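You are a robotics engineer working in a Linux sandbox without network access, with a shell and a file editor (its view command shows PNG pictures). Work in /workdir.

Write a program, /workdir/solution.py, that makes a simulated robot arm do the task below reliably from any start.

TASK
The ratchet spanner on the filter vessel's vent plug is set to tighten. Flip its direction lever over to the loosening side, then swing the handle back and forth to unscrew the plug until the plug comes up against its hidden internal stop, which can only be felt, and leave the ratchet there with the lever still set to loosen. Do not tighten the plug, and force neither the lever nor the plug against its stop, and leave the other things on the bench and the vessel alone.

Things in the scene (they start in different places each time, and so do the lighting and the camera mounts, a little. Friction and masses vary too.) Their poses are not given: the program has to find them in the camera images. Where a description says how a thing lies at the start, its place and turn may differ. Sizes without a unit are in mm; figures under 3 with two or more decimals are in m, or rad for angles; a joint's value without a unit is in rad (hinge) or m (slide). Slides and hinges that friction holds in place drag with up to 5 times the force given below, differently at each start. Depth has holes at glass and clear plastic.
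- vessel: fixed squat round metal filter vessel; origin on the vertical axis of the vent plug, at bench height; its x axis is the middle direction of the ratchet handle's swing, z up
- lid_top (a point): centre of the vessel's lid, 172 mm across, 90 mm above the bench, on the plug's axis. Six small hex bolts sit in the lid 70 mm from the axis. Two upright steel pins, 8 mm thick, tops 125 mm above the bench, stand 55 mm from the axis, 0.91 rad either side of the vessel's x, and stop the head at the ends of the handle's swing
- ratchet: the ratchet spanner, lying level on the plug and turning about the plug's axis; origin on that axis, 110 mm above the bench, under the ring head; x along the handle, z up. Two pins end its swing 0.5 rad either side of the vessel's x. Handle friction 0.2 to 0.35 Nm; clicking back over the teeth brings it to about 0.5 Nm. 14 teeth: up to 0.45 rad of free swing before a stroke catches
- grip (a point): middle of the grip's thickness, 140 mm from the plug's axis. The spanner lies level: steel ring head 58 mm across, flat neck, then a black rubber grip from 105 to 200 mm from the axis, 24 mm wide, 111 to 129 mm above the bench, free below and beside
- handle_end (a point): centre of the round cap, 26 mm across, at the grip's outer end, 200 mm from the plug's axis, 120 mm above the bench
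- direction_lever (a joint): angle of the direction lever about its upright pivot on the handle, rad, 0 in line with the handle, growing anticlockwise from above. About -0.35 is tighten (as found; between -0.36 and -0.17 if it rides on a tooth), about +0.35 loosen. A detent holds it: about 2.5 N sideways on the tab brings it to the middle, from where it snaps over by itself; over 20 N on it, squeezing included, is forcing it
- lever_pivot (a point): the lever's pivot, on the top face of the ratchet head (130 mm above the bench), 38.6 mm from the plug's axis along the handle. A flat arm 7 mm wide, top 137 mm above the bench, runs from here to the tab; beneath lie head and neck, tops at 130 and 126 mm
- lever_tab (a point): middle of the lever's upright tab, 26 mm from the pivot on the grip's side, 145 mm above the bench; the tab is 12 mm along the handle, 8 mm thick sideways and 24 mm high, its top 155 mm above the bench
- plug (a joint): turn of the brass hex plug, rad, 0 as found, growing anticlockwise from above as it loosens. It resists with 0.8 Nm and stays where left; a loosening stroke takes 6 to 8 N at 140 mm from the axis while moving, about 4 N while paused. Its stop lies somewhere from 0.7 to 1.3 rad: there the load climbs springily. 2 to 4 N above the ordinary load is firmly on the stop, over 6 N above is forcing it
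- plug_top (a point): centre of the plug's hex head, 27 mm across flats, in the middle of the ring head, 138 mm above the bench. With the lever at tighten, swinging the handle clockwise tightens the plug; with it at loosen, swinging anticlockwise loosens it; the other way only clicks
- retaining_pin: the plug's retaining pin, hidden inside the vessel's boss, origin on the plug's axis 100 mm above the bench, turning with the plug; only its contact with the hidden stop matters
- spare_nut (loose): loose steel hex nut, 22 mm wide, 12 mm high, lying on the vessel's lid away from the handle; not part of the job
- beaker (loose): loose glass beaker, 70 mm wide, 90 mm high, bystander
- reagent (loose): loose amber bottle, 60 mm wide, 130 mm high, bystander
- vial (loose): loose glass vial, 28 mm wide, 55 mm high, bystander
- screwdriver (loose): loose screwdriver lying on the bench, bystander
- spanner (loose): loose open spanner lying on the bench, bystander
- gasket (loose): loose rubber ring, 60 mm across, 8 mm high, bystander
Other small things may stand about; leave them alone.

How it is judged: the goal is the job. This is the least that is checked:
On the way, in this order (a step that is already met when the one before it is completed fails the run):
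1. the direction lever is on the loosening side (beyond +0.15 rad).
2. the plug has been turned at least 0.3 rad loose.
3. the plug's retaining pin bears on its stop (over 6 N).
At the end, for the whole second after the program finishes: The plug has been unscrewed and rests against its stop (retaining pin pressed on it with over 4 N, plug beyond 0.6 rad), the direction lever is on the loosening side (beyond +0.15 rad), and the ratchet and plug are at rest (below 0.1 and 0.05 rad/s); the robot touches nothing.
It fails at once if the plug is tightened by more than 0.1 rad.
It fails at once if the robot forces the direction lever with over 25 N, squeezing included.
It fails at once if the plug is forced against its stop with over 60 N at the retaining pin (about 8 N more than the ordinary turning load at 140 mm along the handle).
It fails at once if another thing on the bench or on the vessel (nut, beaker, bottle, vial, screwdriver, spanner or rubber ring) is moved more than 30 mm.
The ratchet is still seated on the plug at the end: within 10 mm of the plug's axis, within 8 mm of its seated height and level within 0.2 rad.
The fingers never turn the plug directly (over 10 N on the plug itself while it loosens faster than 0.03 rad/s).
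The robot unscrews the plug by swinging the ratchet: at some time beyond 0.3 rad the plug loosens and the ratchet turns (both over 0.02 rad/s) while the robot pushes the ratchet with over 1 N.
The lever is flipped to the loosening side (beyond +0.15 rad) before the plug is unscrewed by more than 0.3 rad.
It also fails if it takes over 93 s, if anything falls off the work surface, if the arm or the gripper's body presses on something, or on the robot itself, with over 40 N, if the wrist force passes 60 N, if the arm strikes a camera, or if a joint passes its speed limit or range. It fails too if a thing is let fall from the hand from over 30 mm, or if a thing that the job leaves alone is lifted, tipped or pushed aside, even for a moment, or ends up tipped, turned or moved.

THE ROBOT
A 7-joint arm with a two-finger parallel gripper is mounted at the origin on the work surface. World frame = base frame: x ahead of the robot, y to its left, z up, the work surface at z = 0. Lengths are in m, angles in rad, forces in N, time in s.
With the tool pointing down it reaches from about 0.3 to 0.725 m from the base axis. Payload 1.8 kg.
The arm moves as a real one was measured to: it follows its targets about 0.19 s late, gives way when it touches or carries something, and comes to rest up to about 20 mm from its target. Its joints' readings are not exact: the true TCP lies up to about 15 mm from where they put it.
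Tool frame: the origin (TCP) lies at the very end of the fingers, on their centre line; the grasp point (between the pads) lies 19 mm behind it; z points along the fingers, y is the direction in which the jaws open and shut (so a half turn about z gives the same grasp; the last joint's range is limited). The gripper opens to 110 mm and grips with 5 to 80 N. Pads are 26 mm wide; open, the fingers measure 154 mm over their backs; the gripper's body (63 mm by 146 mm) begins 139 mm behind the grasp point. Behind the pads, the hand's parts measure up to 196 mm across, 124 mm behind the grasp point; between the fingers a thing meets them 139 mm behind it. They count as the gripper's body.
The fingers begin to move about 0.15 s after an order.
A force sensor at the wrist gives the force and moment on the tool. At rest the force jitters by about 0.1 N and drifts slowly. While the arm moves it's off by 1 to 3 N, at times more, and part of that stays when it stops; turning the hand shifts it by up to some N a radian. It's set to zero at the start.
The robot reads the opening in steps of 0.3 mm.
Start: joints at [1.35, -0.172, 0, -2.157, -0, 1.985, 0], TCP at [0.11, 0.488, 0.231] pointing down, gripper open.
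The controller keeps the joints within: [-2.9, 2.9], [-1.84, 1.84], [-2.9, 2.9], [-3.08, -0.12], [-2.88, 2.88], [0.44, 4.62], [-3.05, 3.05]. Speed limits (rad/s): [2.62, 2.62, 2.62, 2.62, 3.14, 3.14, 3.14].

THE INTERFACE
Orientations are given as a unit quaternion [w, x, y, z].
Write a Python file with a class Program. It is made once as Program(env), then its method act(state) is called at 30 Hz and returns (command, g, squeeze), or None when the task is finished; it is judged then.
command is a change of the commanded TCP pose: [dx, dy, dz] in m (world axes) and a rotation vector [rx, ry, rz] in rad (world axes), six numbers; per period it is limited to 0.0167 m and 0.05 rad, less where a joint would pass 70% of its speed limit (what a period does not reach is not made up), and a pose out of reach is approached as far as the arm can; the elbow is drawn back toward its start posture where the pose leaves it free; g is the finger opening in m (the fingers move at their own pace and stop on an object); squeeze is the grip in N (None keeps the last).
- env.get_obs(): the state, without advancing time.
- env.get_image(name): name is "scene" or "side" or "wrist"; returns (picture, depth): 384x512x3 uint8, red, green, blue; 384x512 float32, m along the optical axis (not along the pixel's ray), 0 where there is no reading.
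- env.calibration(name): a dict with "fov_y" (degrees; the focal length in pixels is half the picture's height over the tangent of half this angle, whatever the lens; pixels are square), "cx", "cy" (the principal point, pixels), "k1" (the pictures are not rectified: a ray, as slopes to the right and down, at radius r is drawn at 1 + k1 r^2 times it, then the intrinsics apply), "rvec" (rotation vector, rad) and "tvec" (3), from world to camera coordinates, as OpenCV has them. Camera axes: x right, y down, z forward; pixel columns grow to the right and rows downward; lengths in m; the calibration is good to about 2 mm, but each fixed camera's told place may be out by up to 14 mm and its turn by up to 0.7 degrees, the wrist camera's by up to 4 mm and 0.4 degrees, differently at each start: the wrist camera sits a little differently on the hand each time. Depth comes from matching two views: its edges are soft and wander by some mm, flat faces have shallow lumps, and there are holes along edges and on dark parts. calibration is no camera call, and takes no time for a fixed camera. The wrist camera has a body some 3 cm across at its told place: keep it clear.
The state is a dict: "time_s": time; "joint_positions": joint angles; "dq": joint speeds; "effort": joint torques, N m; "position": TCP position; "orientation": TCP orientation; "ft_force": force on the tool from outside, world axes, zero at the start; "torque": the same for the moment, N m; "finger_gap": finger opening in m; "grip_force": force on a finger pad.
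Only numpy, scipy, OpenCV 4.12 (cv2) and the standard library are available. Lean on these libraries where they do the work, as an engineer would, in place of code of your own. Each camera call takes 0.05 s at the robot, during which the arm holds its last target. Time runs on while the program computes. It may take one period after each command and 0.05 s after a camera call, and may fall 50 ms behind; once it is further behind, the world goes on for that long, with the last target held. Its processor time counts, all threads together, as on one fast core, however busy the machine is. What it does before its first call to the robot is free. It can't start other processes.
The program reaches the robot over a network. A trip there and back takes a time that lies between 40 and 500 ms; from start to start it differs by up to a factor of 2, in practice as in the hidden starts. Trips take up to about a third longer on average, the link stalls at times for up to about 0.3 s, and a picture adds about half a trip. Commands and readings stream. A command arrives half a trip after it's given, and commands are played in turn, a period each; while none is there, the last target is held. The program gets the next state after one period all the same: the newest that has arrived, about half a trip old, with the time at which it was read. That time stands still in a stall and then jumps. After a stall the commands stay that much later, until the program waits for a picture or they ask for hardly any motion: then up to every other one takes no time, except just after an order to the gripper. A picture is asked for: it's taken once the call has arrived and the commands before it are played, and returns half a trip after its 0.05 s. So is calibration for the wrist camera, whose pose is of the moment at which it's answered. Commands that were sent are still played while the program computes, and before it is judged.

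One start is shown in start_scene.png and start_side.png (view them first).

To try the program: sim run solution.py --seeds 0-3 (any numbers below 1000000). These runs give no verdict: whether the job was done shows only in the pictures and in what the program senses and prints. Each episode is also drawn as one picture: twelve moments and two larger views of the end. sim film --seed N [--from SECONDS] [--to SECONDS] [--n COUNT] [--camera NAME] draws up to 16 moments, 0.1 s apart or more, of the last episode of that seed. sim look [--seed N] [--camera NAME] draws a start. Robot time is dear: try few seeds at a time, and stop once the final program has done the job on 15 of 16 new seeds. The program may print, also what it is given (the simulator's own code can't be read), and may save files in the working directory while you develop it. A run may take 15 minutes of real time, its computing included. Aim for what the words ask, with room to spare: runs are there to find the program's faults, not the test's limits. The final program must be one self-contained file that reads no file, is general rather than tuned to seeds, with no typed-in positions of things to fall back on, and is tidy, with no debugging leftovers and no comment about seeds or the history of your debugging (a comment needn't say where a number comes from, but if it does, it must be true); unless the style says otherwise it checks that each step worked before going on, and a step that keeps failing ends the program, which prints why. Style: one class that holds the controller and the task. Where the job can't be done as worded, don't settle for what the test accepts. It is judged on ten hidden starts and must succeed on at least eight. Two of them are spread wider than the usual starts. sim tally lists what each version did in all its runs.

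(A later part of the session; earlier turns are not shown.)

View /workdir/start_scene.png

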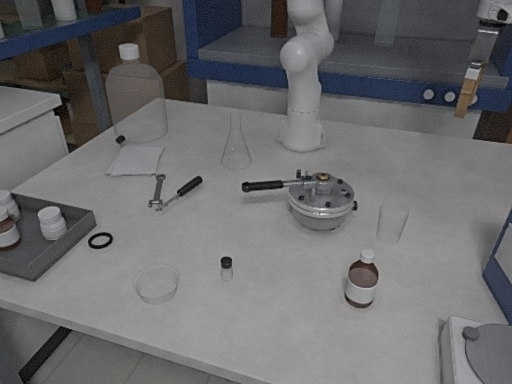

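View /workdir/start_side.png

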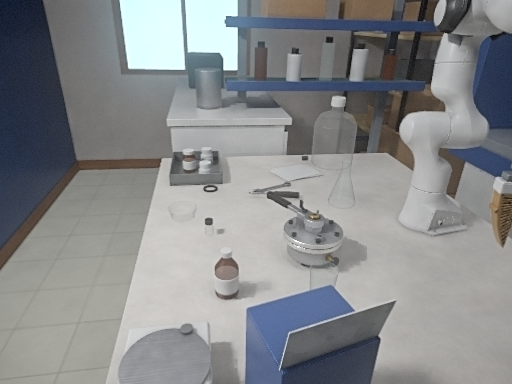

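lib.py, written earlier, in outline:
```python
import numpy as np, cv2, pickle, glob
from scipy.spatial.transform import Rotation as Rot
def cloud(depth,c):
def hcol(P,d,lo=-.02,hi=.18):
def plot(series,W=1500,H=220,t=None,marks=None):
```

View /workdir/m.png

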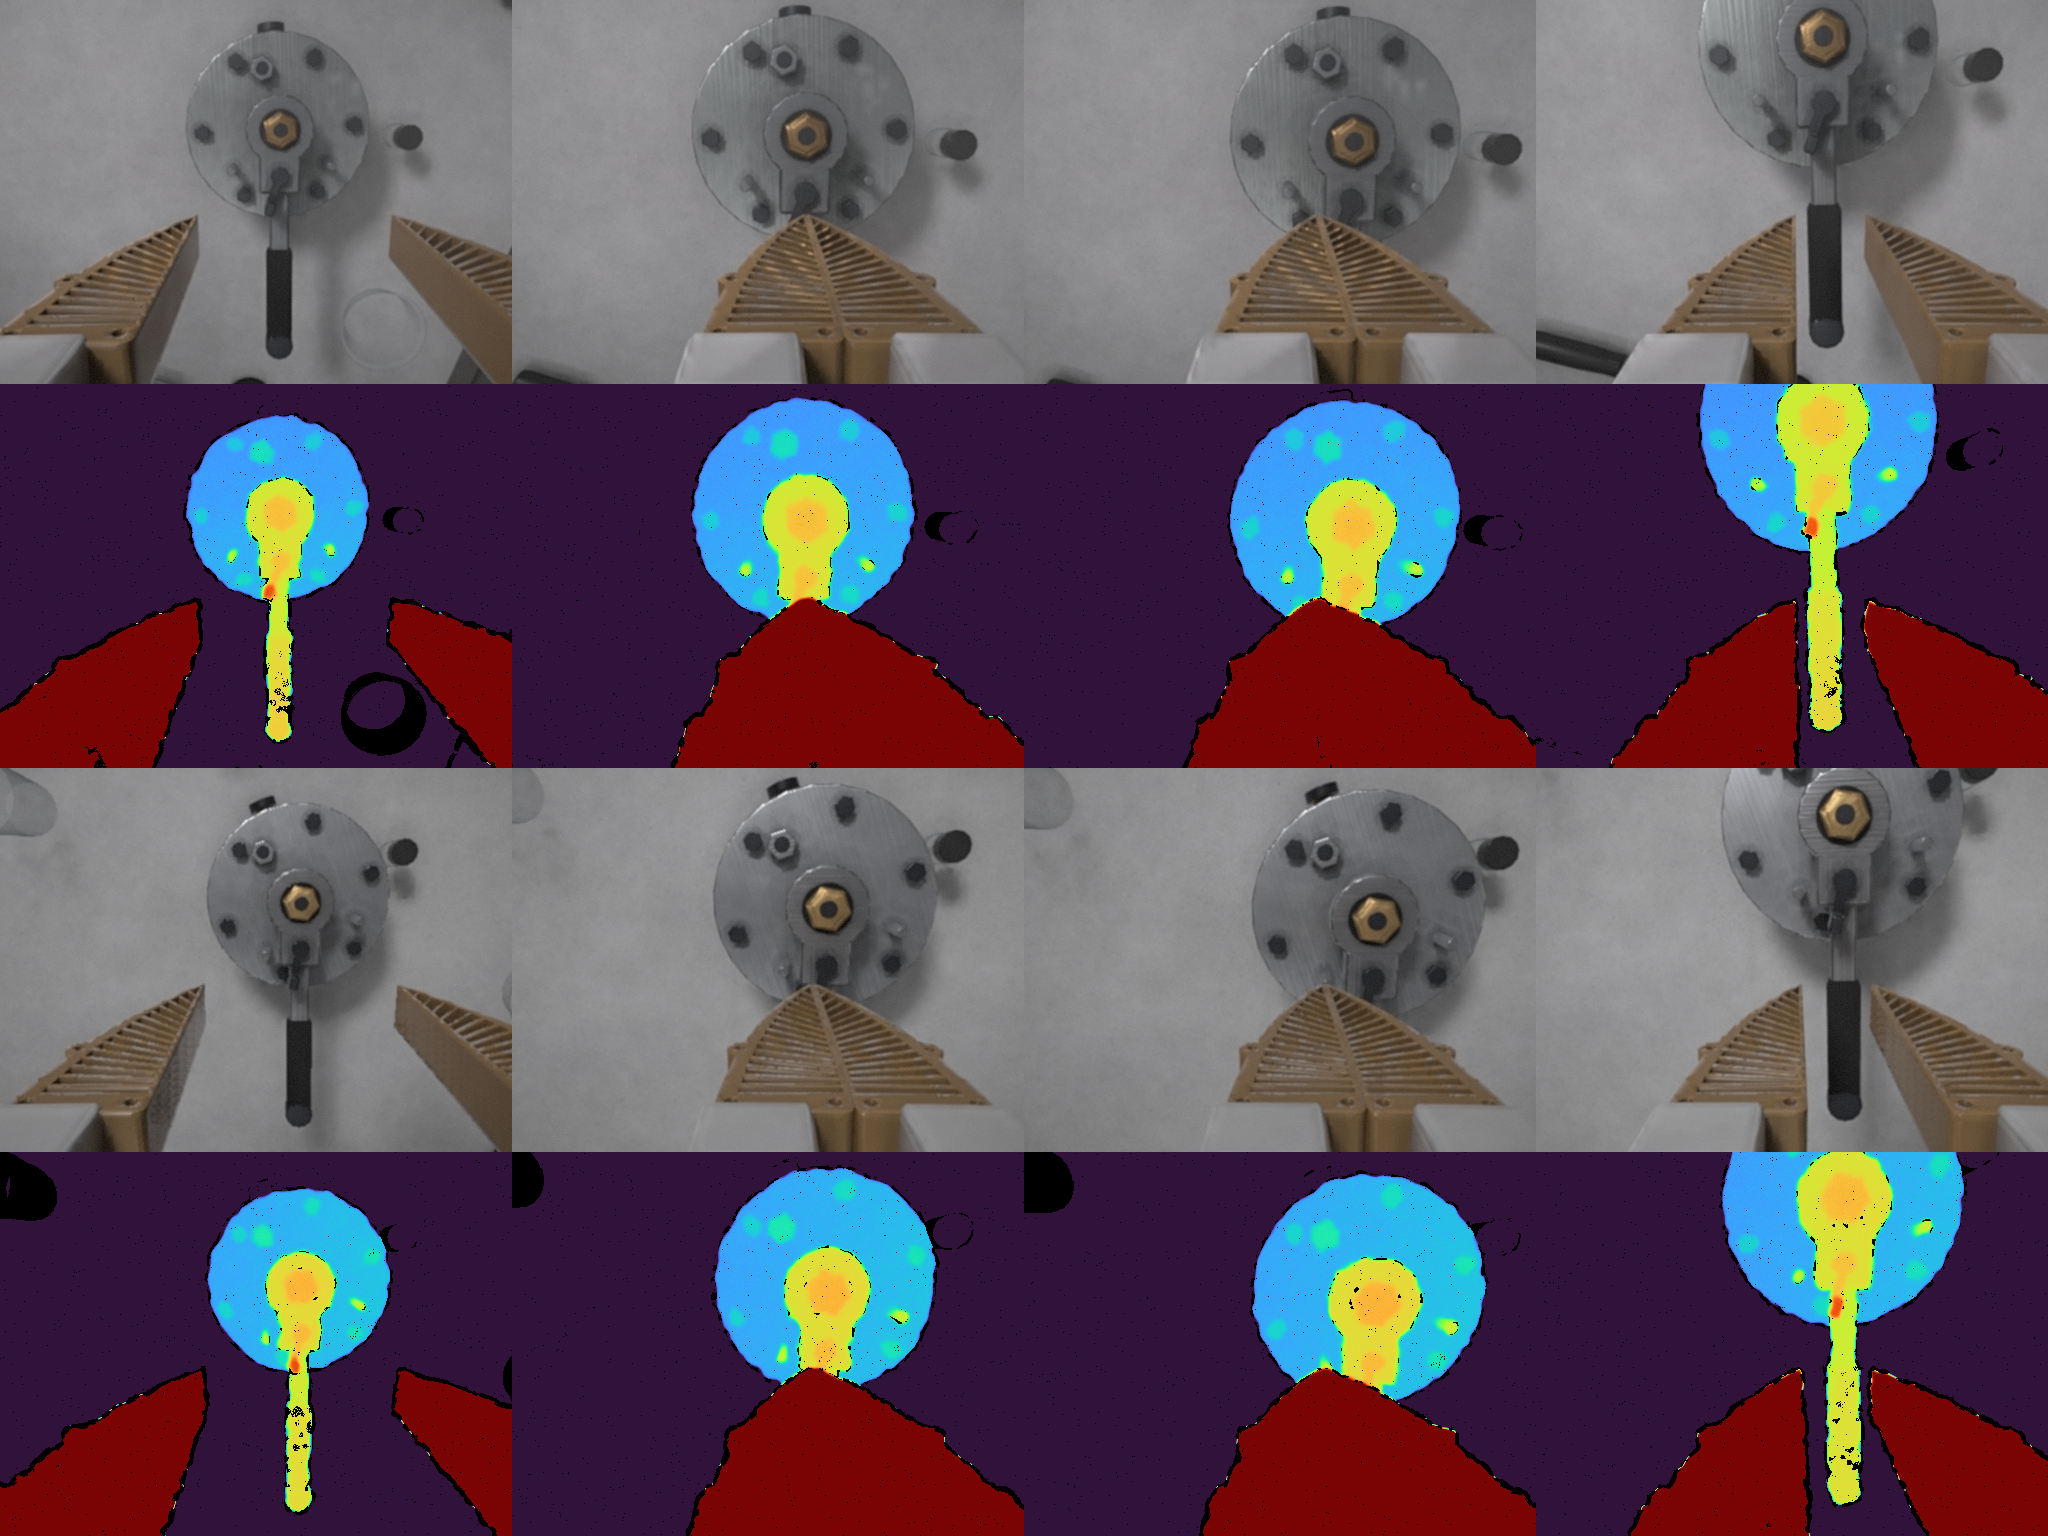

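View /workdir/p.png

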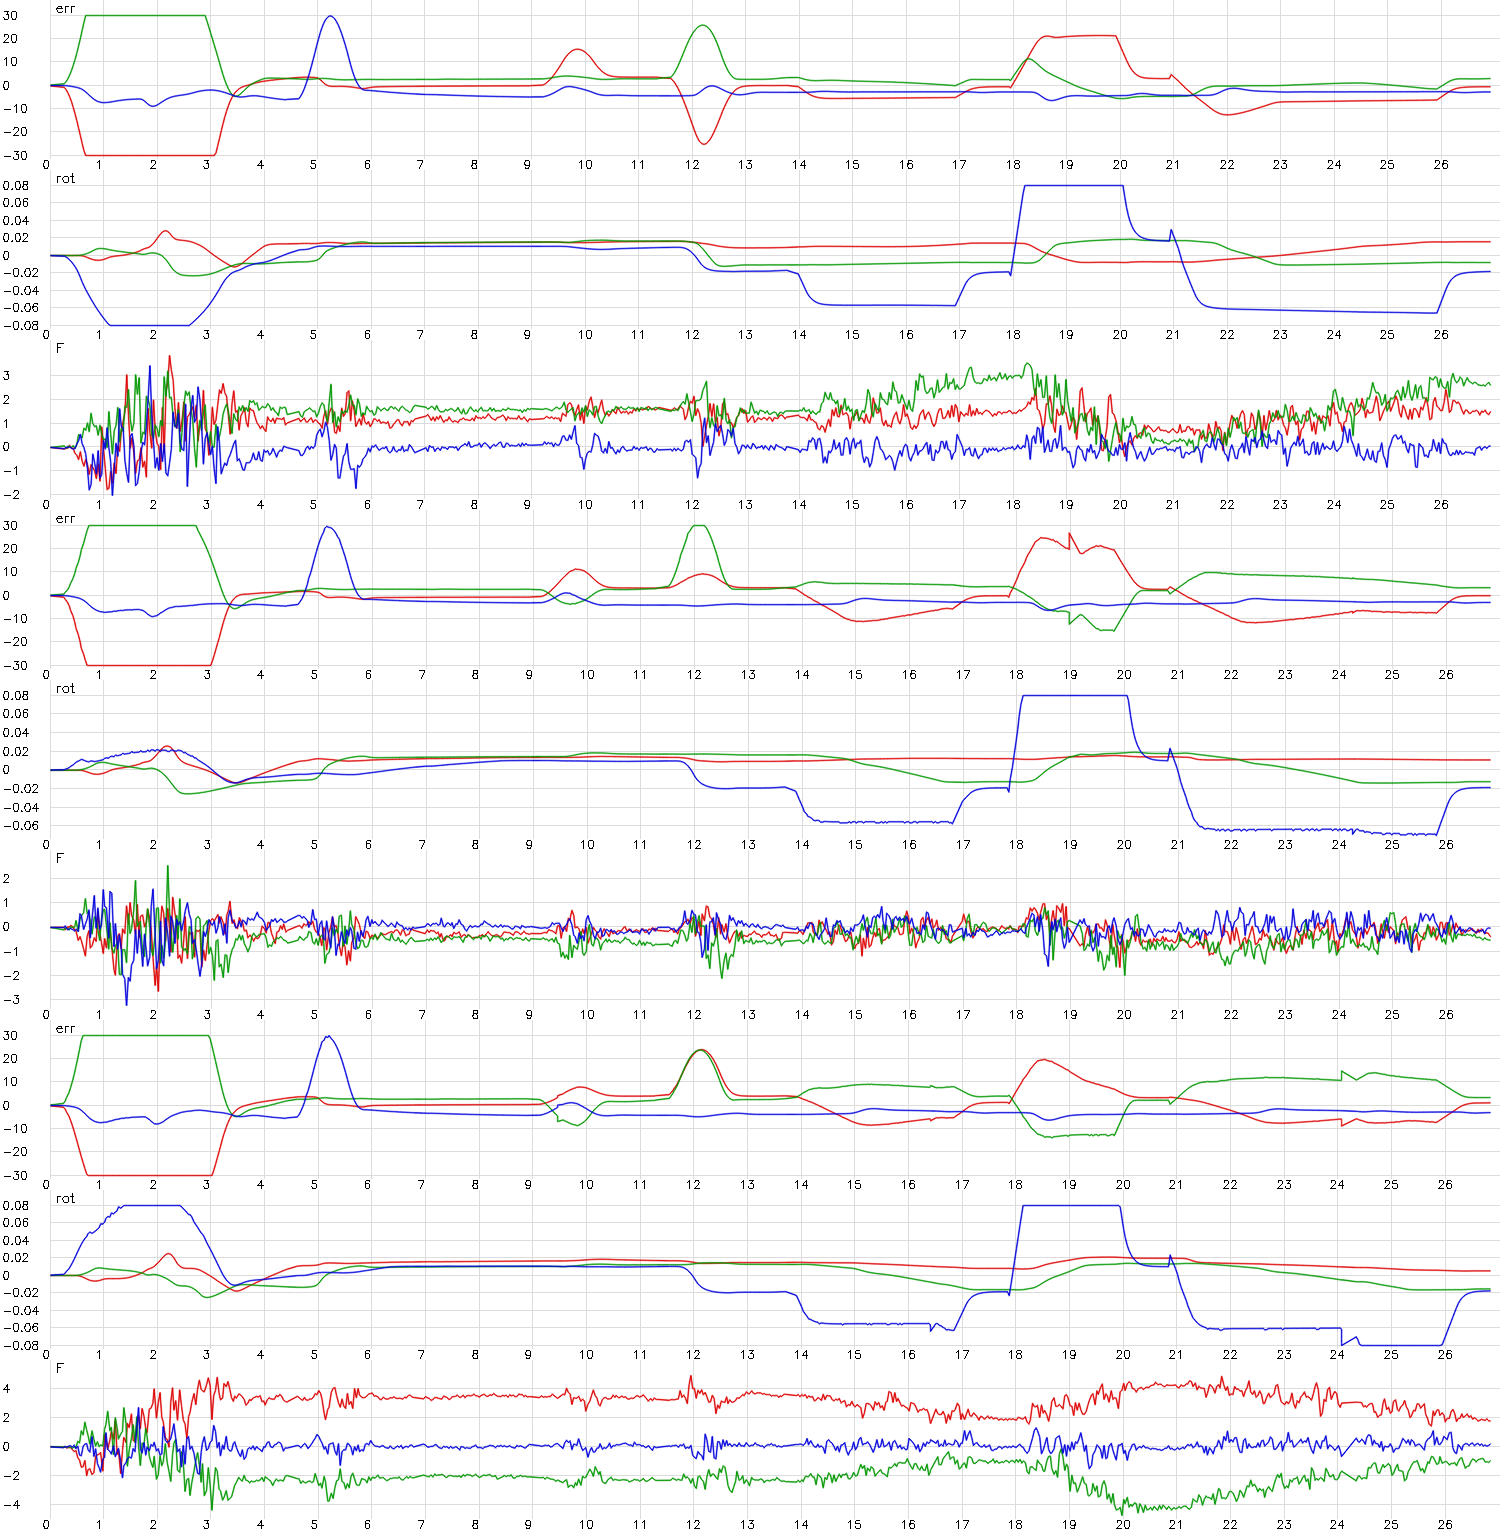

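```bash
cd /workdir; cat > an1.py <<'E'
from lib import *
np.set_printoptions(precision=3,suppress=True,linewidth=150)
ims=[];pl=[]
for f in sorted(glob.glob('data/p1*')):
    log,pics=pickle.load(open(f,'rb'))
    t=np.array([l[0]['time_s'] for l in log]); F=np.array([l[0]['ft_force'] for l in log]);M=np.array([l[0]['torque'] for l in log])
    R=Rot.from_quat([l[0]['orientation'] for l in log],scalar_first=True).as_matrix()
    m=t>4
    A=np.concatenate([(R-R[0])[m][:,:2,:2]]).reshape(-1,2); b=np.linalg.lstsq(A,F[m,:2].ravel(),rcond=None)[0]
    res=F[:,:2]-(R-R[0])[:,:2,:2]@b; print(b,res[m].std(0),res[m].mean(0))
    pl+=[('res',t[m],list(res[m].T)),('M',t[m],list(M[m].T))]
    row=[]
    for k in (2,3,6):
        (im,de),c,st,n=pics[k]; P=cloud(de,c); T=Rot.from_quat(st['orientation'],scalar_first=True).as_matrix()
        Q=((P-st['position'])@T)[de>0]; Q=Q[(Q[:,2]<.015)&(Q[:,2]>-.05)]
        g=st['finger_gap']
        for sg in (-1,1):
            q=Q[Q[:,1]*sg>0]; 
            q2=q[(q[:,2]>-.04)&(q[:,2]<-.015)&(abs(q[:,0])<.006)]
            print(k,sg,g,'zmax',np.percentile(q[:,2],99.5)*1e3,'inner',(np.median(q2[:,1])-sg*g/2)*1e3 if len(q2) else None,len(q2), 'xmax',np.percentile(q[(q[:,2]>-.04)&(q[:,2]<-.025),0],70)*1e3)
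        v=np.full((300,900,3),255,np.uint8)
        for x,y,z in Q: 
            cv2.circle(v,(int(300+y*3000),int(200+z*3000)),0,(0,0,0)); cv2.circle(v,(int(750+x*3000),int(200+z*3000)),0,(0,0,255) if y>0 else (255,0,0))
        cv2.line(v,(0,200),(900,200),(0,200,0));cv2.line(v,(750,0),(750,300),(0,200,0))
        for sg in (-1,1): cv2.line(v,(int(300+sg*g*1500),0),(int(300+sg*g*1500),300),(0,200,0))
        row.append(v)
    ims.append(np.hstack(row[1:]))
cv2.imwrite('m.png',np.vstack(ims));cv2.imwrite('p.png',plot(pl,H=170))
(im,de),c,st,n=pics[3]; cv2.imwrite('q.png',cv2.resize(im[...,::-1],None,fx=3,fy=3,interpolation=cv2.INTER_CUBIC))
E
python3 an1.py
```

View /workdir/m.png

View /workdir/p.png

View /workdir/q.png

```text
[-2.419  2.55 ] [0.332 0.329] [ 0.008 -0.009]
2 -1 0.110124 zmax 9.62469540340095 inner -2.0868294082961176 243 xmax 9.826400000709585
2 1 0.110124 zmax 10.93168748648824 inner -3.044212055653417 483 xmax 9.532829967790128
3 -1 0.110124 zmax 9.223964372143492 inner -2.338627388601175 249 xmax 10.038647827081025
3 1 0.110124 zmax 11.05549885836962 inner -3.172404106247556 483 xmax 9.394920451386504
6 -1 0.039900000000000005 zmax 11.675131911670318 inner -3.86623495180128 36 xmax 10.406804145585106
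6 1 0.039900000000000005 zmax 13.488546369553536 inner -3.36036973565184 242 xmax 10.465541835463997
[-0.053  1.623] [0.323 0.379] [-0.005 -0.056]
2 -1 0.110124 zmax 11.811653772489516 inner 1.0261700690259932 184 xmax 10.110201826917631
2 1 0.110124 zmax 10.604038714754395 inner -0.1380911715699873 497 xmax 8.656206579619536
3 -1 0.110124 zmax 12.176440652655494 inner 0.8260352868791759 186 xmax 9.897672818959606
3 1 0.110124 zmax 11.631293097263555 inner -0.017409424698182352 506 xmax 8.648740115081795
6 -1 0.039900000000000005 zmax 12.524265343518117 inner -24.93989993994436 38 xmax 9.534433045249205
6 1 0.039900000000000005 zmax 11.886817740329455 inner 0.12903456979525968 282 xmax 8.954655373853962
[ 4.953 -0.268] [0.357 0.35 ] [-0.007 -0.008]
2 -1 0.110124 zmax 10.563273179160154 inner 0.9830517440990796 185 xmax 9.42527317100802
2 1 0.110124 zmax 9.226909433783113 inner 0.5712178160319492 484 xmax 9.089143201109241
3 -1 0.110124 zmax 10.684072421584718 inner 1.0687183849451345 179 xmax 9.162906276031448
3 1 0.110124 zmax 12.820709457928656 inner 1.1535585913259525 487 xmax 9.088275017420072
6 -1 0.039900000000000005 zmax 9.429531500973379 inner -26.790367584192737 27 xmax 9.845634180248679
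6 1 0.039900000000000005 zmax 12.62031530954593 inner 0.6964955534914941 328 xmax 9.361606056955049
```

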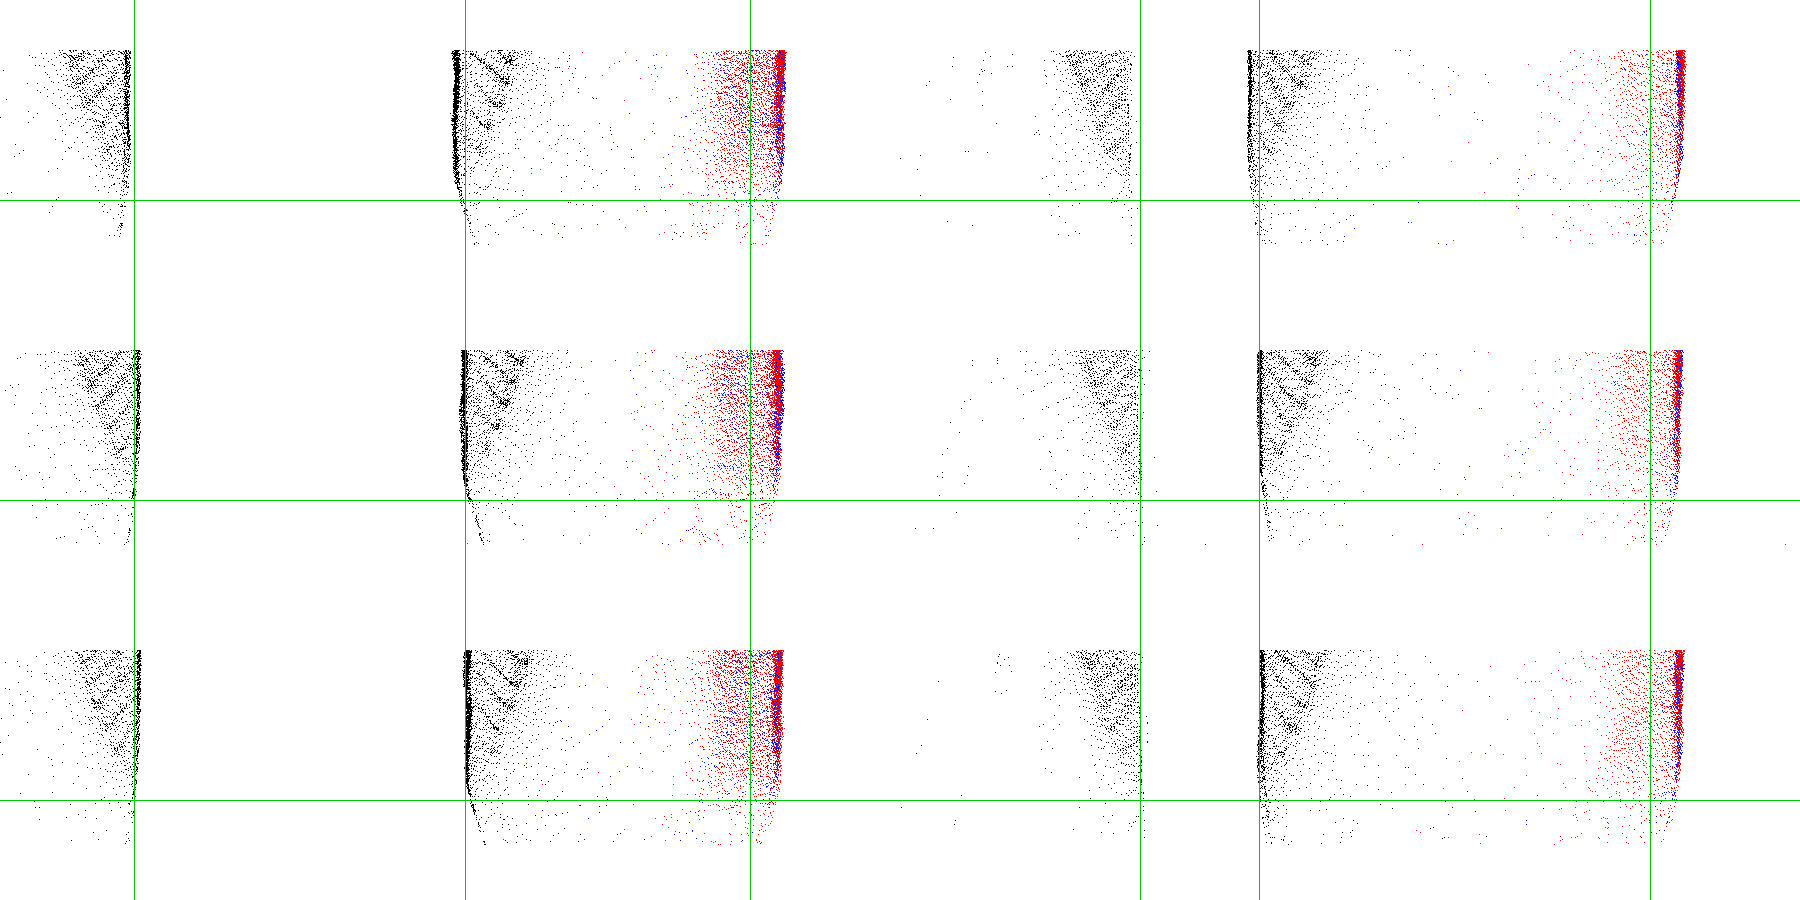

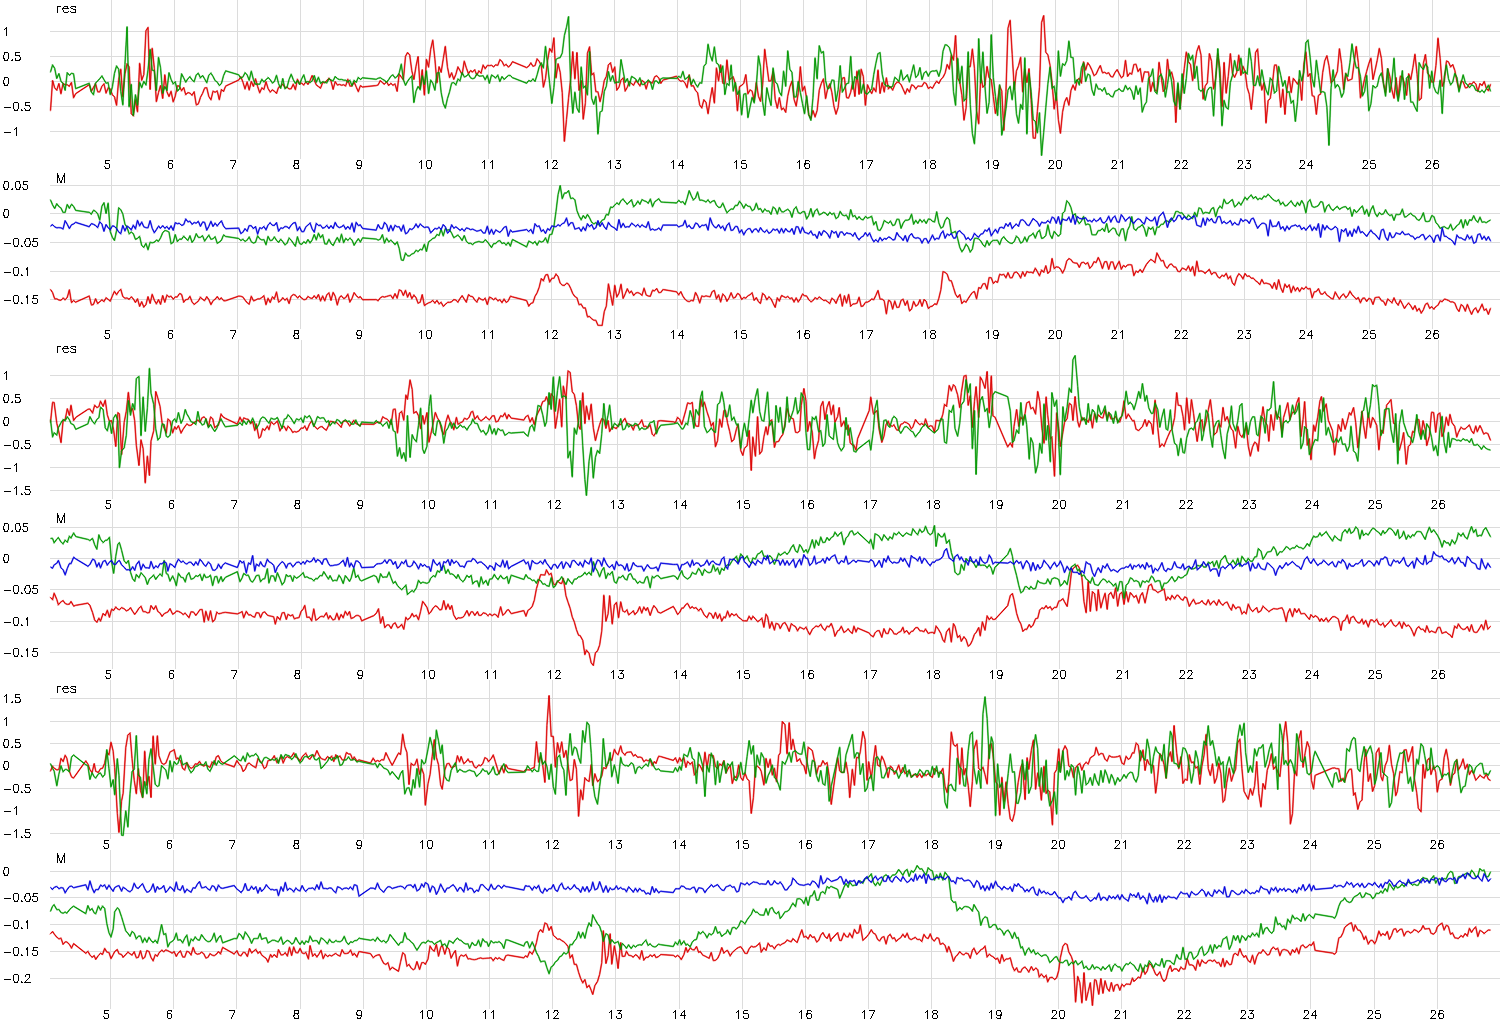

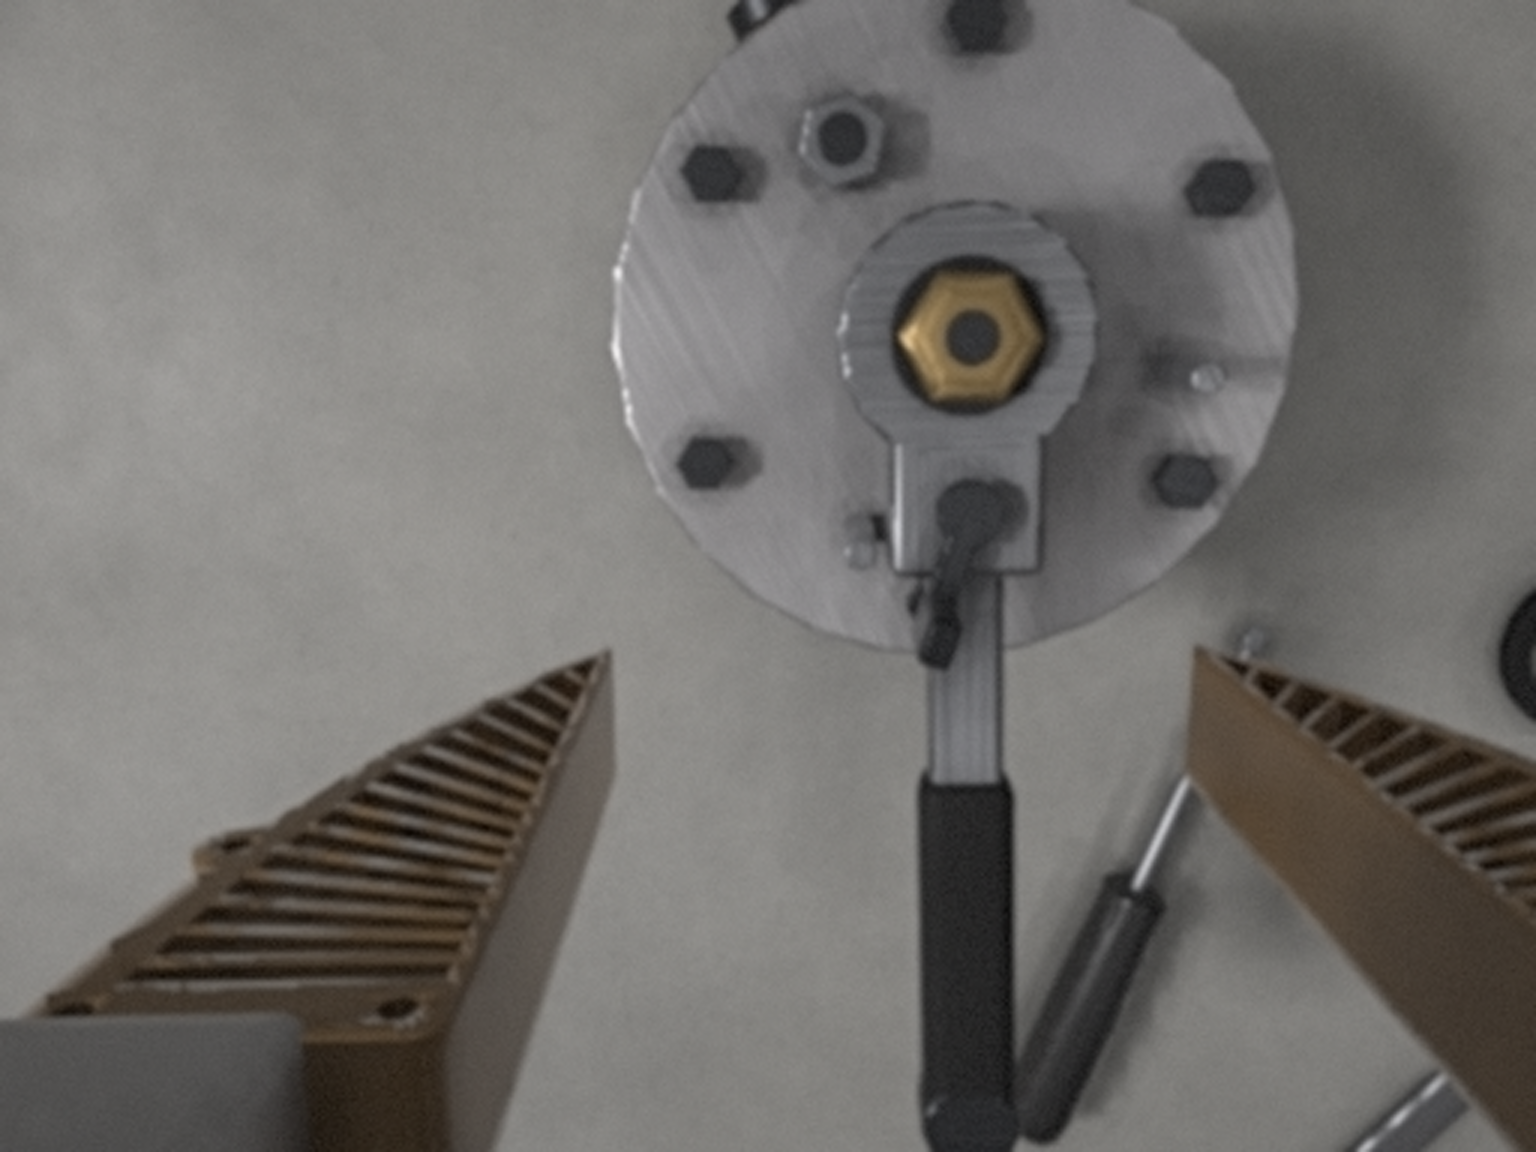

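```bash
cd /workdir; cat > solution.py <<'E'
"""Flip a ratchet's direction lever to loosen, then unscrew the plug up to its hidden stop."""
from collections import deque

import cv2
import numpy as np
from scipy.optimize import least_squares
from scipy.spatial.transform import Rotation

DT = 1 / 30

# Geometry from the task description (m, rad).
LID_Z, LID_R = 0.090, 0.086
PIN_R, PIN_ANGLE = 0.055, 0.91
PIVOT_R, TAB_ARM, TAB_HALF = 0.0386, 0.026, 0.004
GRIP_HALF = 0.012
TOOTH = 2 * np.pi / 14
LOAD_R = 0.140

# Hand placement.
SURVEY_Z, VIEW_Z, VIEW_R = 0.25, 0.19, 0.085
LEVER_Z, LEVER_R, LEVER_GAP = 0.142, 0.067, 0.050
FORK_Z, FORK_R, FORK_GAP = 0.106, 0.130, 0.031


class Program:
    def __init__(self, env):
        self.env = env
        self.state = None
        self.task = self.run()
        self.recent = deque(maxlen=60)
        self.goal = self.yaw = None
        self.trim = np.zeros(3)
        self.gap = 0.110
        self.rays = {}
        self.free = []
        self.tool_bias = np.zeros(2)
        self.force_zero = np.zeros(3)
        self.twist_zero = 0.0
        self.camera_shift = 0.0
        self.axis = self.lid_plane = self.middle = self.handle = self.lever = None

    def act(self, state):
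        self.state = state
        if not self.recent or state["time_s"] > self.recent[-1]["time_s"]:
            self.recent.append(state)
        if self.goal is None:
            self.goal, self.yaw = np.array(state["position"]), self.hand_yaw(state)
        position, yaw = self.goal + self.trim, self.yaw
        try:
            next(self.task)
        except StopIteration:
            return None
        except RuntimeError as reason:
            print("Giving up:", reason)
            return None
        return np.r_[self.goal + self.trim - position, 0, 0, self.yaw - yaw], self.gap, 20.0

    # ------------------------------------------------------------------ geometry

    @staticmethod
    def wrap(angle):
        return (angle + np.pi) % (2 * np.pi) - np.pi

    @staticmethod
    def plane_axes(angle):
        """Rows: the level unit vector at this angle, and the one a quarter turn anticlockwise."""
        c, s = np.cos(angle), np.sin(angle)
        return np.array([[c, s], [-s, c]])

    @staticmethod
    def hand_axes(state):
        return Rotation.from_quat(np.roll(state["orientation"], -1)).as_matrix()

    def hand_yaw(self, state):
        axes = self.hand_axes(state)
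        return np.arctan2(axes[1, 0], axes[0, 0])

    def pose(self, angle, along, height, across=0.0):
        xy = self.axis + np.array([along, across]) @ self.plane_axes(angle)
        return np.r_[xy, height - LID_Z + np.r_[xy, 1] @ self.lid_plane], angle + np.pi

    def polar(self, position):
        offset = position[:2] - self.axis
        return np.hypot(*offset), self.handle + self.wrap(np.arctan2(offset[1], offset[0]) - self.handle)

    # ------------------------------------------------------------------ vision

    def cloud(self, name):
        _, depth = self.env.get_image(name)
        cal = self.env.calibration(name)
        if name not in self.rays:
            rows, cols = depth.shape
            f = rows / 2 / np.tan(np.radians(cal["fov_y"]) / 2)
            matrix = np.array([[f, 0, cal["cx"]], [0, f, cal["cy"]], [0, 0, 1]])
            pixels = np.dstack(np.meshgrid(np.arange(cols), np.arange(rows))).astype(np.float32)
            slopes = cv2.undistortPoints(pixels.reshape(-1, 1, 2), matrix, np.array([cal["k1"], 0, 0, 0]))
            self.rays[name] = cv2.convertPointsToHomogeneous(slopes).reshape(rows, cols, 3)
        seen = depth > 0
        return (self.rays[name][seen] * depth[seen, None] - cal["tvec"]) @ cv2.Rodrigues(np.array(cal["rvec"]))[0]

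    @staticmethod
    def fit_plane(points, bands):
        """z = plane . (x, y, 1), refitted to the points within ever narrower bands."""
        design = np.c_[points[:, :2], np.ones(len(points))]
        plane = np.array([0, 0, np.median(points[:, 2])])
        for band in bands:
            near = np.abs(design @ plane - points[:, 2]) < band
            plane = np.linalg.lstsq(design[near], points[near, 2], rcond=None)[0]
        return plane

    def find_vessel(self, name):
        """Rough (score, axis, handle angle) from a fixed camera, or None."""
        corner, size, cell = np.array([0.15, -0.55]), np.array([0.80, 1.10]), 0.005
        points = self.cloud(name)
        points = points[np.all((points[:, :2] > corner) & (points[:, :2] < corner + size), axis=1)]
        bench = self.fit_plane(points[np.abs(points[:, 2]) < 0.035][::7], (0.03, 0.01, 0.006))
        height = points[:, 2] - points[:, :2] @ bench[:2] - bench[2]
        grid = np.zeros((size / cell).astype(int) + 2, np.float32)
        grid[tuple(((points[np.abs(height - LID_Z) < 0.012, :2] - corner) / cell).astype(int).T)] = 1
        grid = cv2.morphologyEx(grid, cv2.MORPH_CLOSE, np.ones((3, 3)))
        radius = np.hypot(*np.mgrid[-25:26, -25:26]) * cell
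        disc = np.select([radius < LID_R, radius < 0.125], [1.0, -1.0]) / np.sum(radius < LID_R)
        scores = cv2.filter2D(grid, -1, disc, borderType=cv2.BORDER_CONSTANT)
        for _ in range(3):
            _, score, _, peak = cv2.minMaxLoc(scores)
            axis = corner + (np.array(peak[::-1]) + 0.5) * cell
            handle = self.find_handle(points[np.abs(height - 0.125) < 0.02, :2] - axis)
            if score > 0.3 and handle is not None:
                return score, axis, handle
            cv2.circle(scores, peak, 20, 0, -1)
        return None

    def find_handle(self, offsets):
        """Direction of the handle, given level offsets from the axis of points at its height."""
        radius = np.hypot(*offsets.T)
        offsets = offsets[(radius > 0.08) & (radius < 0.20)]
        angles = np.arctan2(offsets[:, 1], offsets[:, 0])
        counts, edges = np.histogram(angles, 60, (-np.pi, np.pi))
        if counts.max() < 15:
            return None
        angle = edges[counts.argmax()] + np.pi / 60
        for band in (0.035, 0.02, 0.02):
            along, across = self.plane_axes(angle) @ offsets.T
            on = (along > 0) & (np.abs(across) < band)
            angle += across[on].sum() / along[on].sum()
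        return -np.pi / 2 + self.wrap(angle + np.pi / 2) + 0.0

    def measure_camera_shift(self, points):
        """Sideways error of the wrist camera's told place, from where it sees the open pads."""
        x, y, z = ((points - self.state["position"]) @ self.hand_axes(self.state)).T
        shifts = []
        for side in (-1, 1):
            off = y - side * self.state["finger_gap"] / 2
            pad = (z > -0.04) & (z < -0.015) & (np.abs(x) < 0.006) & (np.abs(off) < 0.009)
            if pad.sum() > 40:
                shifts.append(np.median(off[pad]))
        if shifts:
            self.camera_shift = np.mean(shifts)

    def find_pins(self, offsets, height):
        """Middle of the handle's swing, from the two pins, or None."""
        along, across = self.plane_axes(self.handle) @ offsets.T
        on = ((np.abs(np.hypot(along, across) - PIN_R) < 0.008) & (height > 0.110) & (height < 0.128)
              & (np.abs(across) > 0.022))
        angles = np.arctan2(across[on], along[on])
        votes = angles - np.sign(angles) * PIN_ANGLE
        votes = votes[np.abs(votes) < 0.62]
        if len(votes) < 15:
            return None
        counts, edges = np.histogram(votes, 12, (-0.62, 0.62))
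        peak = edges[counts.argmax()] + 0.05
        return self.handle + np.median(votes[np.abs(votes - peak) < 0.15])

    def read_ratchet(self, points):
        """Update the lid, axis, handle and lever from a wrist view; False if they are not seen."""
        points = points - self.camera_shift * self.hand_axes(self.state)[:, 1]
        radius = np.hypot(*(points[:, :2] - self.axis).T)
        keep = (radius < 0.23) & (points[:, 2] > 0.05) & (points[:, 2] < 0.185)
        points, radius = points[keep], radius[keep]
        lid = points[(radius < LID_R) & (np.abs(points[:, 2] - LID_Z) < 0.025)]
        if len(lid) < 2000:
            return False
        plane = self.fit_plane(lid[::5], (0.008, 0.004, 0.002))
        height = points[:, 2] - points[:, :2] @ plane[:2] - plane[2] + LID_Z

        axis = self.axis
        face = points[(np.abs(height - LID_Z) < 0.004) & (radius < LID_R + 0.03), :2] - axis
        sector = ((np.arctan2(face[:, 1], face[:, 0]) + np.pi) / 0.07).astype(int)
        order = np.lexsort((np.hypot(*face.T), sector))
        rim = face[order[np.r_[np.diff(sector[order]) > 0, True]]]
        fit = least_squares(lambda c: np.hypot(*(rim - c[:2]).T) - c[2], [0, 0, LID_R],
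                            loss="cauchy", f_scale=0.001)
        if abs(fit.x[2] - LID_R) > 0.005 or np.sum(np.abs(fit.fun) < 0.002) < 35:
            return False
        axis = axis + fit.x[:2]
        offsets = points[:, :2] - axis
        handle = self.find_handle(offsets[np.abs(height - 0.127) < 0.007])
        if handle is None:
            return False
        along, across = self.plane_axes(handle) @ offsets.T
        along = along - PIVOT_R
        tab = ((height > 0.147) & (height < 0.162) & (np.abs(along - TAB_ARM) < 0.012)
               & (np.abs(across) < 0.02))
        if tab.sum() < 15:
            return False
        self.axis, self.lid_plane, self.handle = axis, plane, handle
        self.lever = np.arcsin(np.clip(across[tab].mean() / TAB_ARM, -1, 1))
        if self.middle is None:
            self.middle = self.find_pins(offsets, height)
        return self.middle is not None

    def look(self):
        for _ in range(3):
            points = self.cloud("wrist")
            if self.gap > 0.1:
                self.measure_camera_shift(points)
            if self.read_ratchet(points):
                return
            yield from self.wait(0.3)
        raise RuntimeError("the wrist camera cannot make out the lid, pins, handle and lever")

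    # ------------------------------------------------------------------ force

    def window(self, seconds):
        return [s for s in self.recent if s["time_s"] >= self.recent[-1]["time_s"] - seconds]

    def raw_force(self, state):
        return state["ft_force"] - np.r_[self.tool_bias @ self.plane_axes(self.hand_yaw(state)), 0]

    def fit_bias(self):
        """The sensor has an offset that turns with the hand; fit it to the readings taken in free air."""
        design = np.vstack([np.c_[self.plane_axes(self.hand_yaw(s)).T, np.eye(2)] for s in self.free])
        readings = np.concatenate([s["ft_force"][:2] for s in self.free])
        self.tool_bias = np.linalg.lstsq(design, readings, rcond=None)[0][:2]

    def tare(self):
        states = self.window(0.3)
        self.force_zero = np.mean([self.raw_force(s) for s in states], axis=0)
        self.twist_zero = np.mean([s["torque"][2] for s in states])

    def force(self, seconds=0.1):
        return np.mean([self.raw_force(s) for s in self.window(seconds)], axis=0) - self.force_zero

    def load(self, seconds=0.2):
        """Anticlockwise push on the ratchet, as a force at LOAD_R."""
        x, y = self.state["position"][:2] - self.axis
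        fx, fy, _ = self.force(seconds)
        twist = np.mean([s["torque"][2] for s in self.window(seconds)]) - self.twist_zero
        return -(x * fy - y * fx + twist) / LOAD_R

    # ------------------------------------------------------------------ motion

    def wait(self, seconds):
        for _ in range(round(seconds / DT)):
            yield

    def settle(self):
        yield from self.wait(0.5)
        for _ in range(45):
            states = self.window(0.2)
            if len(states) > 3 and np.ptp([s["position"] for s in states], axis=0).max() < 0.0005:
                break
            yield

    def move(self, position, yaw, speed=0.10, limit=None):
        """Smooth straight move at a mean speed; False if cut short by a force over the limit."""
        start, start_yaw = self.goal, self.yaw
        seconds = max(np.linalg.norm(position - start) / speed, abs(yaw - start_yaw) / 0.7, 0.4)
        for u in np.linspace(0, 1, round(seconds / DT) + 1)[1:]:
            if limit is not None and np.linalg.norm(self.force()) > limit:
                return False
            u = u * u * (3 - 2 * u)
            self.goal, self.yaw = start + u * (position - start), start_yaw + u * (yaw - start_yaw)
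            yield
        return True

    def place(self, position, yaw, tolerance=0.003, **options):
        """Move, then trim away the error with which the arm comes to rest."""
        if not (yield from self.move(position, yaw, **options)):
            return False
        for _ in range(3):
            yield from self.settle()
            if options.get("limit") and np.linalg.norm(self.force()) > options["limit"]:
                return False
            error = self.goal - self.state["position"]
            if np.abs(error).max() < tolerance:
                break
            for _ in range(6):
                self.trim = np.clip(self.trim + error / 6, -0.03, 0.03)
                yield
        return True

    def rise(self):
        yield from self.move(np.r_[self.goal[:2], self.pose(self.handle, VIEW_R, VIEW_Z)[0][2]], self.yaw)

    def view(self):
        yield from self.move(*self.pose(self.handle, VIEW_R, VIEW_Z))
        yield from self.settle()
        yield from self.look()

    # ------------------------------------------------------------------ task

    def locate(self):
        found = [f for f in map(self.find_vessel, ("scene", "side")) if f is not None]
        if not found:
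            raise RuntimeError("neither fixed camera shows the vessel and ratchet")
        _, self.axis, self.handle = max(found, key=lambda f: f[0])
        self.lid_plane = np.array([0, 0, LID_Z])
        self.free += [self.state] * 10
        position, yaw = self.pose(self.handle, VIEW_R - 0.015, SURVEY_Z)
        yield from self.move(position, yaw + np.copysign(0.5, yaw - self.yaw), speed=0.22)
        yield from self.settle()
        self.free += self.window(0.3)
        yield from self.look()
        yield from self.view()
        self.free += self.window(0.3)
        self.fit_bias()

    def flip_lever(self):
        for attempt in range(3):
            if self.lever > 0.15:
                return
            self.gap = LEVER_GAP
            touch = TAB_ARM * np.sin(self.lever) - TAB_HALF + LEVER_GAP / 2
            start = touch - 0.012
            yield from self.place(*self.pose(self.handle, LEVER_R, 0.168, start))
            self.tare()
            if (yield from self.place(*self.pose(self.handle, LEVER_R, LEVER_Z, start), speed=0.04, limit=5)):
                sideways = self.plane_axes(self.handle)[1]
                end = 0.003 + 0.003 * attempt - TAB_HALF + LEVER_GAP / 2
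                for _ in range(150):
                    across = (self.state["position"][:2] - self.axis) @ sideways
                    if across > end or -self.force()[:2] @ sideways > 8:
                        break
                    self.goal = self.goal + np.r_[sideways, 0] * 0.012 * DT
                    yield
                yield from self.move(self.goal - np.r_[sideways, 0] * 0.012, self.yaw)
            yield from self.rise()
            yield from self.view()
            print(f"lever {self.lever:.2f} handle {self.handle - self.middle:.2f}")
        if self.lever <= 0.15:
            raise RuntimeError("the lever does not go over to the loosening side")

    def fork_handle(self):
        self.gap = 0.055
        yield from self.place(*self.pose(self.handle, FORK_R, 0.165), tolerance=0.005)
        self.tare()
        if not (yield from self.place(*self.pose(self.handle, FORK_R, FORK_Z), speed=0.06, limit=6)):
            raise RuntimeError("the fingers met something on the way down beside the grip")
        self.tare()
        self.gap = FORK_GAP
        self.sweep = self.handle
        yield from self.wait(0.5)

    def handle_angle(self, direction):
        radius, angle = self.polar(self.state["position"])
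        return angle - direction * (self.state["finger_gap"] / 2 - GRIP_HALF) / radius - self.middle

    def swing(self, rate):
        """Advance one period along the arc, holding the radius and height."""
        self.sweep += rate * DT
        self.goal, _ = self.pose(self.sweep, FORK_R, FORK_Z)
        self.yaw = self.sweep + np.pi
        radius, angle = self.polar(self.state["position"])
        error = self.pose(angle, FORK_R, FORK_Z)[0] - self.state["position"]
        self.trim = np.clip(self.trim + 0.5 * DT * error, -0.03, 0.03)
        yield

    def run(self):
        yield from self.locate()
        print(f"axis {self.axis} middle {self.middle:.2f} handle {self.handle - self.middle:.2f} lever {self.lever:.2f} bias {self.tool_bias} shift {self.camera_shift:.4f}")
        yield from self.flip_lever()
        yield from self.fork_handle()
        done = False
        for k in range(5):
            while self.handle_angle(-1) > -0.28 and self.load() > -9:
                yield from self.swing(-0.3)
            yield from self.wait(0.3)
            while self.handle_angle(1) < 0.36:
                if self.load() > 11:
                    done = True
                    break
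                yield from self.swing(0.1)
            yield from self.wait(1.5 if done else 0.5)
            if done:
                break
        self.gap = 0.06
        yield from self.wait(1.5)
        self.handle = self.polar(self.state["position"])[1]
        yield from self.rise()
        yield from self.view()
        print(f"lever {self.lever:.2f} handle {self.handle - self.middle:.2f}")
E
cat > tail.py <<'E'


import pickle as _pk, time as _tm
_Base = Program
class _Env:
    def __init__(s, env): s.e=env; s.pics=[]
    def get_image(s,n):
        r=s.e.get_image(n); s.pics.append([r,None,s.owner.state,n]); return r
    def calibration(s,n):
        c=s.e.calibration(n); s.pics[-1][1]=c; return c
    def get_obs(s): return s.e.get_obs()
class Program(_Base):
    def __init__(s, env):
        e=_Env(env); e.owner=s; super().__init__(e); s._log=[]; s._views=[]
    def read_ratchet(s,p):
        r=super().read_ratchet(p)
        s._views.append((r,s.axis,s.lid_plane,s.handle,s.middle,s.lever,s.camera_shift))
        if r: print('   view t=%.1f axis %s handle %.3f lever %.2f'%(s.state['time_s'],np.round(s.axis,4),s.handle-s.middle,s.lever))
        else: print('   view failed')
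        return r
    def act(s, st):
        r=super().act(st)
        ok=s.middle is not None
        s._log.append(dict(st=st,goal=s.goal.copy(),trim=s.trim.copy(),yaw=s.yaw,gap=s.gap,F=s.force(0),load=s.load(0) if ok else 0,load2=s.load() if ok else 0,
            ang=s.polar(st['position'])[1]-s.middle if ok else 0,r=s.polar(st['position'])[0] if ok else 0,cang=s.polar(s.goal+s.trim)[1]-s.middle if ok else 0,
            h=st['position'][2]-np.r_[st['position'][:2],1]@s.lid_plane+.09 if ok else 0, ordinary=getattr(s,'ordinary',None)))
        if r is None:
            name='%d'%(_tm.time()*100%1e8); print('   log',name)
            _pk.dump((s._log,s.env.pics,s._views),open('/workdir/data/r_%s.pkl'%name,'wb'))
        return r
E
cat > off.py <<'E'
from lib import *
import solution, time
np.set_printoptions(precision=4,suppress=True)
class E:
    def get_image(s,n): return s.p[0]
    def calibration(s,n): return s.p[1]
for f in sorted(glob.glob('data/p1*')):
    log,pics=pickle.load(open(f,'rb')); e=E(); P=solution.Program(e)
    for p in pics[:2]:
        e.p=p; t=time.process_time(); r=P.find_vessel(p[3]); print(r,time.process_time()-t)
    _,P.axis,P.handle=r
    for k in (2,3,6):
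        e.p=pics[k]; P.state=pics[k][2]; t=time.process_time(); pts=P.cloud('wrist'); P.middle=None
        if k<4: P.measure_camera_shift(pts)
        print(P.read_ratchet(pts),P.axis,P.lid_plane,np.array([P.handle,P.middle,P.lever,P.camera_shift,time.process_time()-t]))
E
python3 off.py
```

```text
(0.5884243845939636, array([0.6325, 0.0575]), np.float64(-1.2300951799176407)) 0.2614698369999999
(0.6720256805419922, array([0.6275, 0.0575]), np.float64(-1.2411118711803955)) 0.23963938500000004
True [0.6366 0.0409] [ 0.0196 -0.03    0.0832] [-1.2212 -1.1677 -0.386  -0.0026  0.3857]
True [0.6361 0.0435] [ 0.0201 -0.027   0.0827] [-1.2178 -1.171  -0.3811 -0.0028  0.2518]
True [0.6335 0.0427] [ 0.0175 -0.0278  0.0827] [-1.2181 -1.1745 -0.3475 -0.0028  0.1898]
(0.6773847341537476, array([0.6425, 0.1325]), np.float64(-2.1152317648878007)) 0.2543386540000001
(0.6816719770431519, array([0.6575, 0.1325]), np.float64(-2.1283515745798254)) 0.2211771680000001
True [0.6519 0.1074] [ 0.023  -0.0219  0.0846] [-2.1183 -1.7729 -0.2794  0.0005  0.3211]
True [0.6508 0.1096] [ 0.024  -0.021   0.0832] [-2.1112 -1.7757 -0.2837  0.0004  0.2257]
True [0.6483 0.1096] [ 0.0229 -0.0206  0.083 ] [-2.1121 -1.7755 -0.2857  0.0004  0.1743]
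(0.7224008440971375, array([ 0.6675, -0.0775]), np.float64(-2.633436698833793)) 0.23939547300000008
(0.6848874092102051, array([ 0.6725, -0.0725]), np.float64(-2.536685630665236)) 0.23771611099999923
True [ 0.6765 -0.0906] [ 0.0108 -0.0208  0.0861] [-2.594  -2.1433 -0.3766  0.0008  0.2894]
True [ 0.6761 -0.0886] [ 0.0113 -0.0207  0.0859] [-2.5926 -2.1382 -0.3809  0.0012  0.2226]
True [ 0.6748 -0.0869] [ 0.0113 -0.0204  0.0856] [-2.5966 -2.149  -0.3474  0.0012  0.172 ]
```

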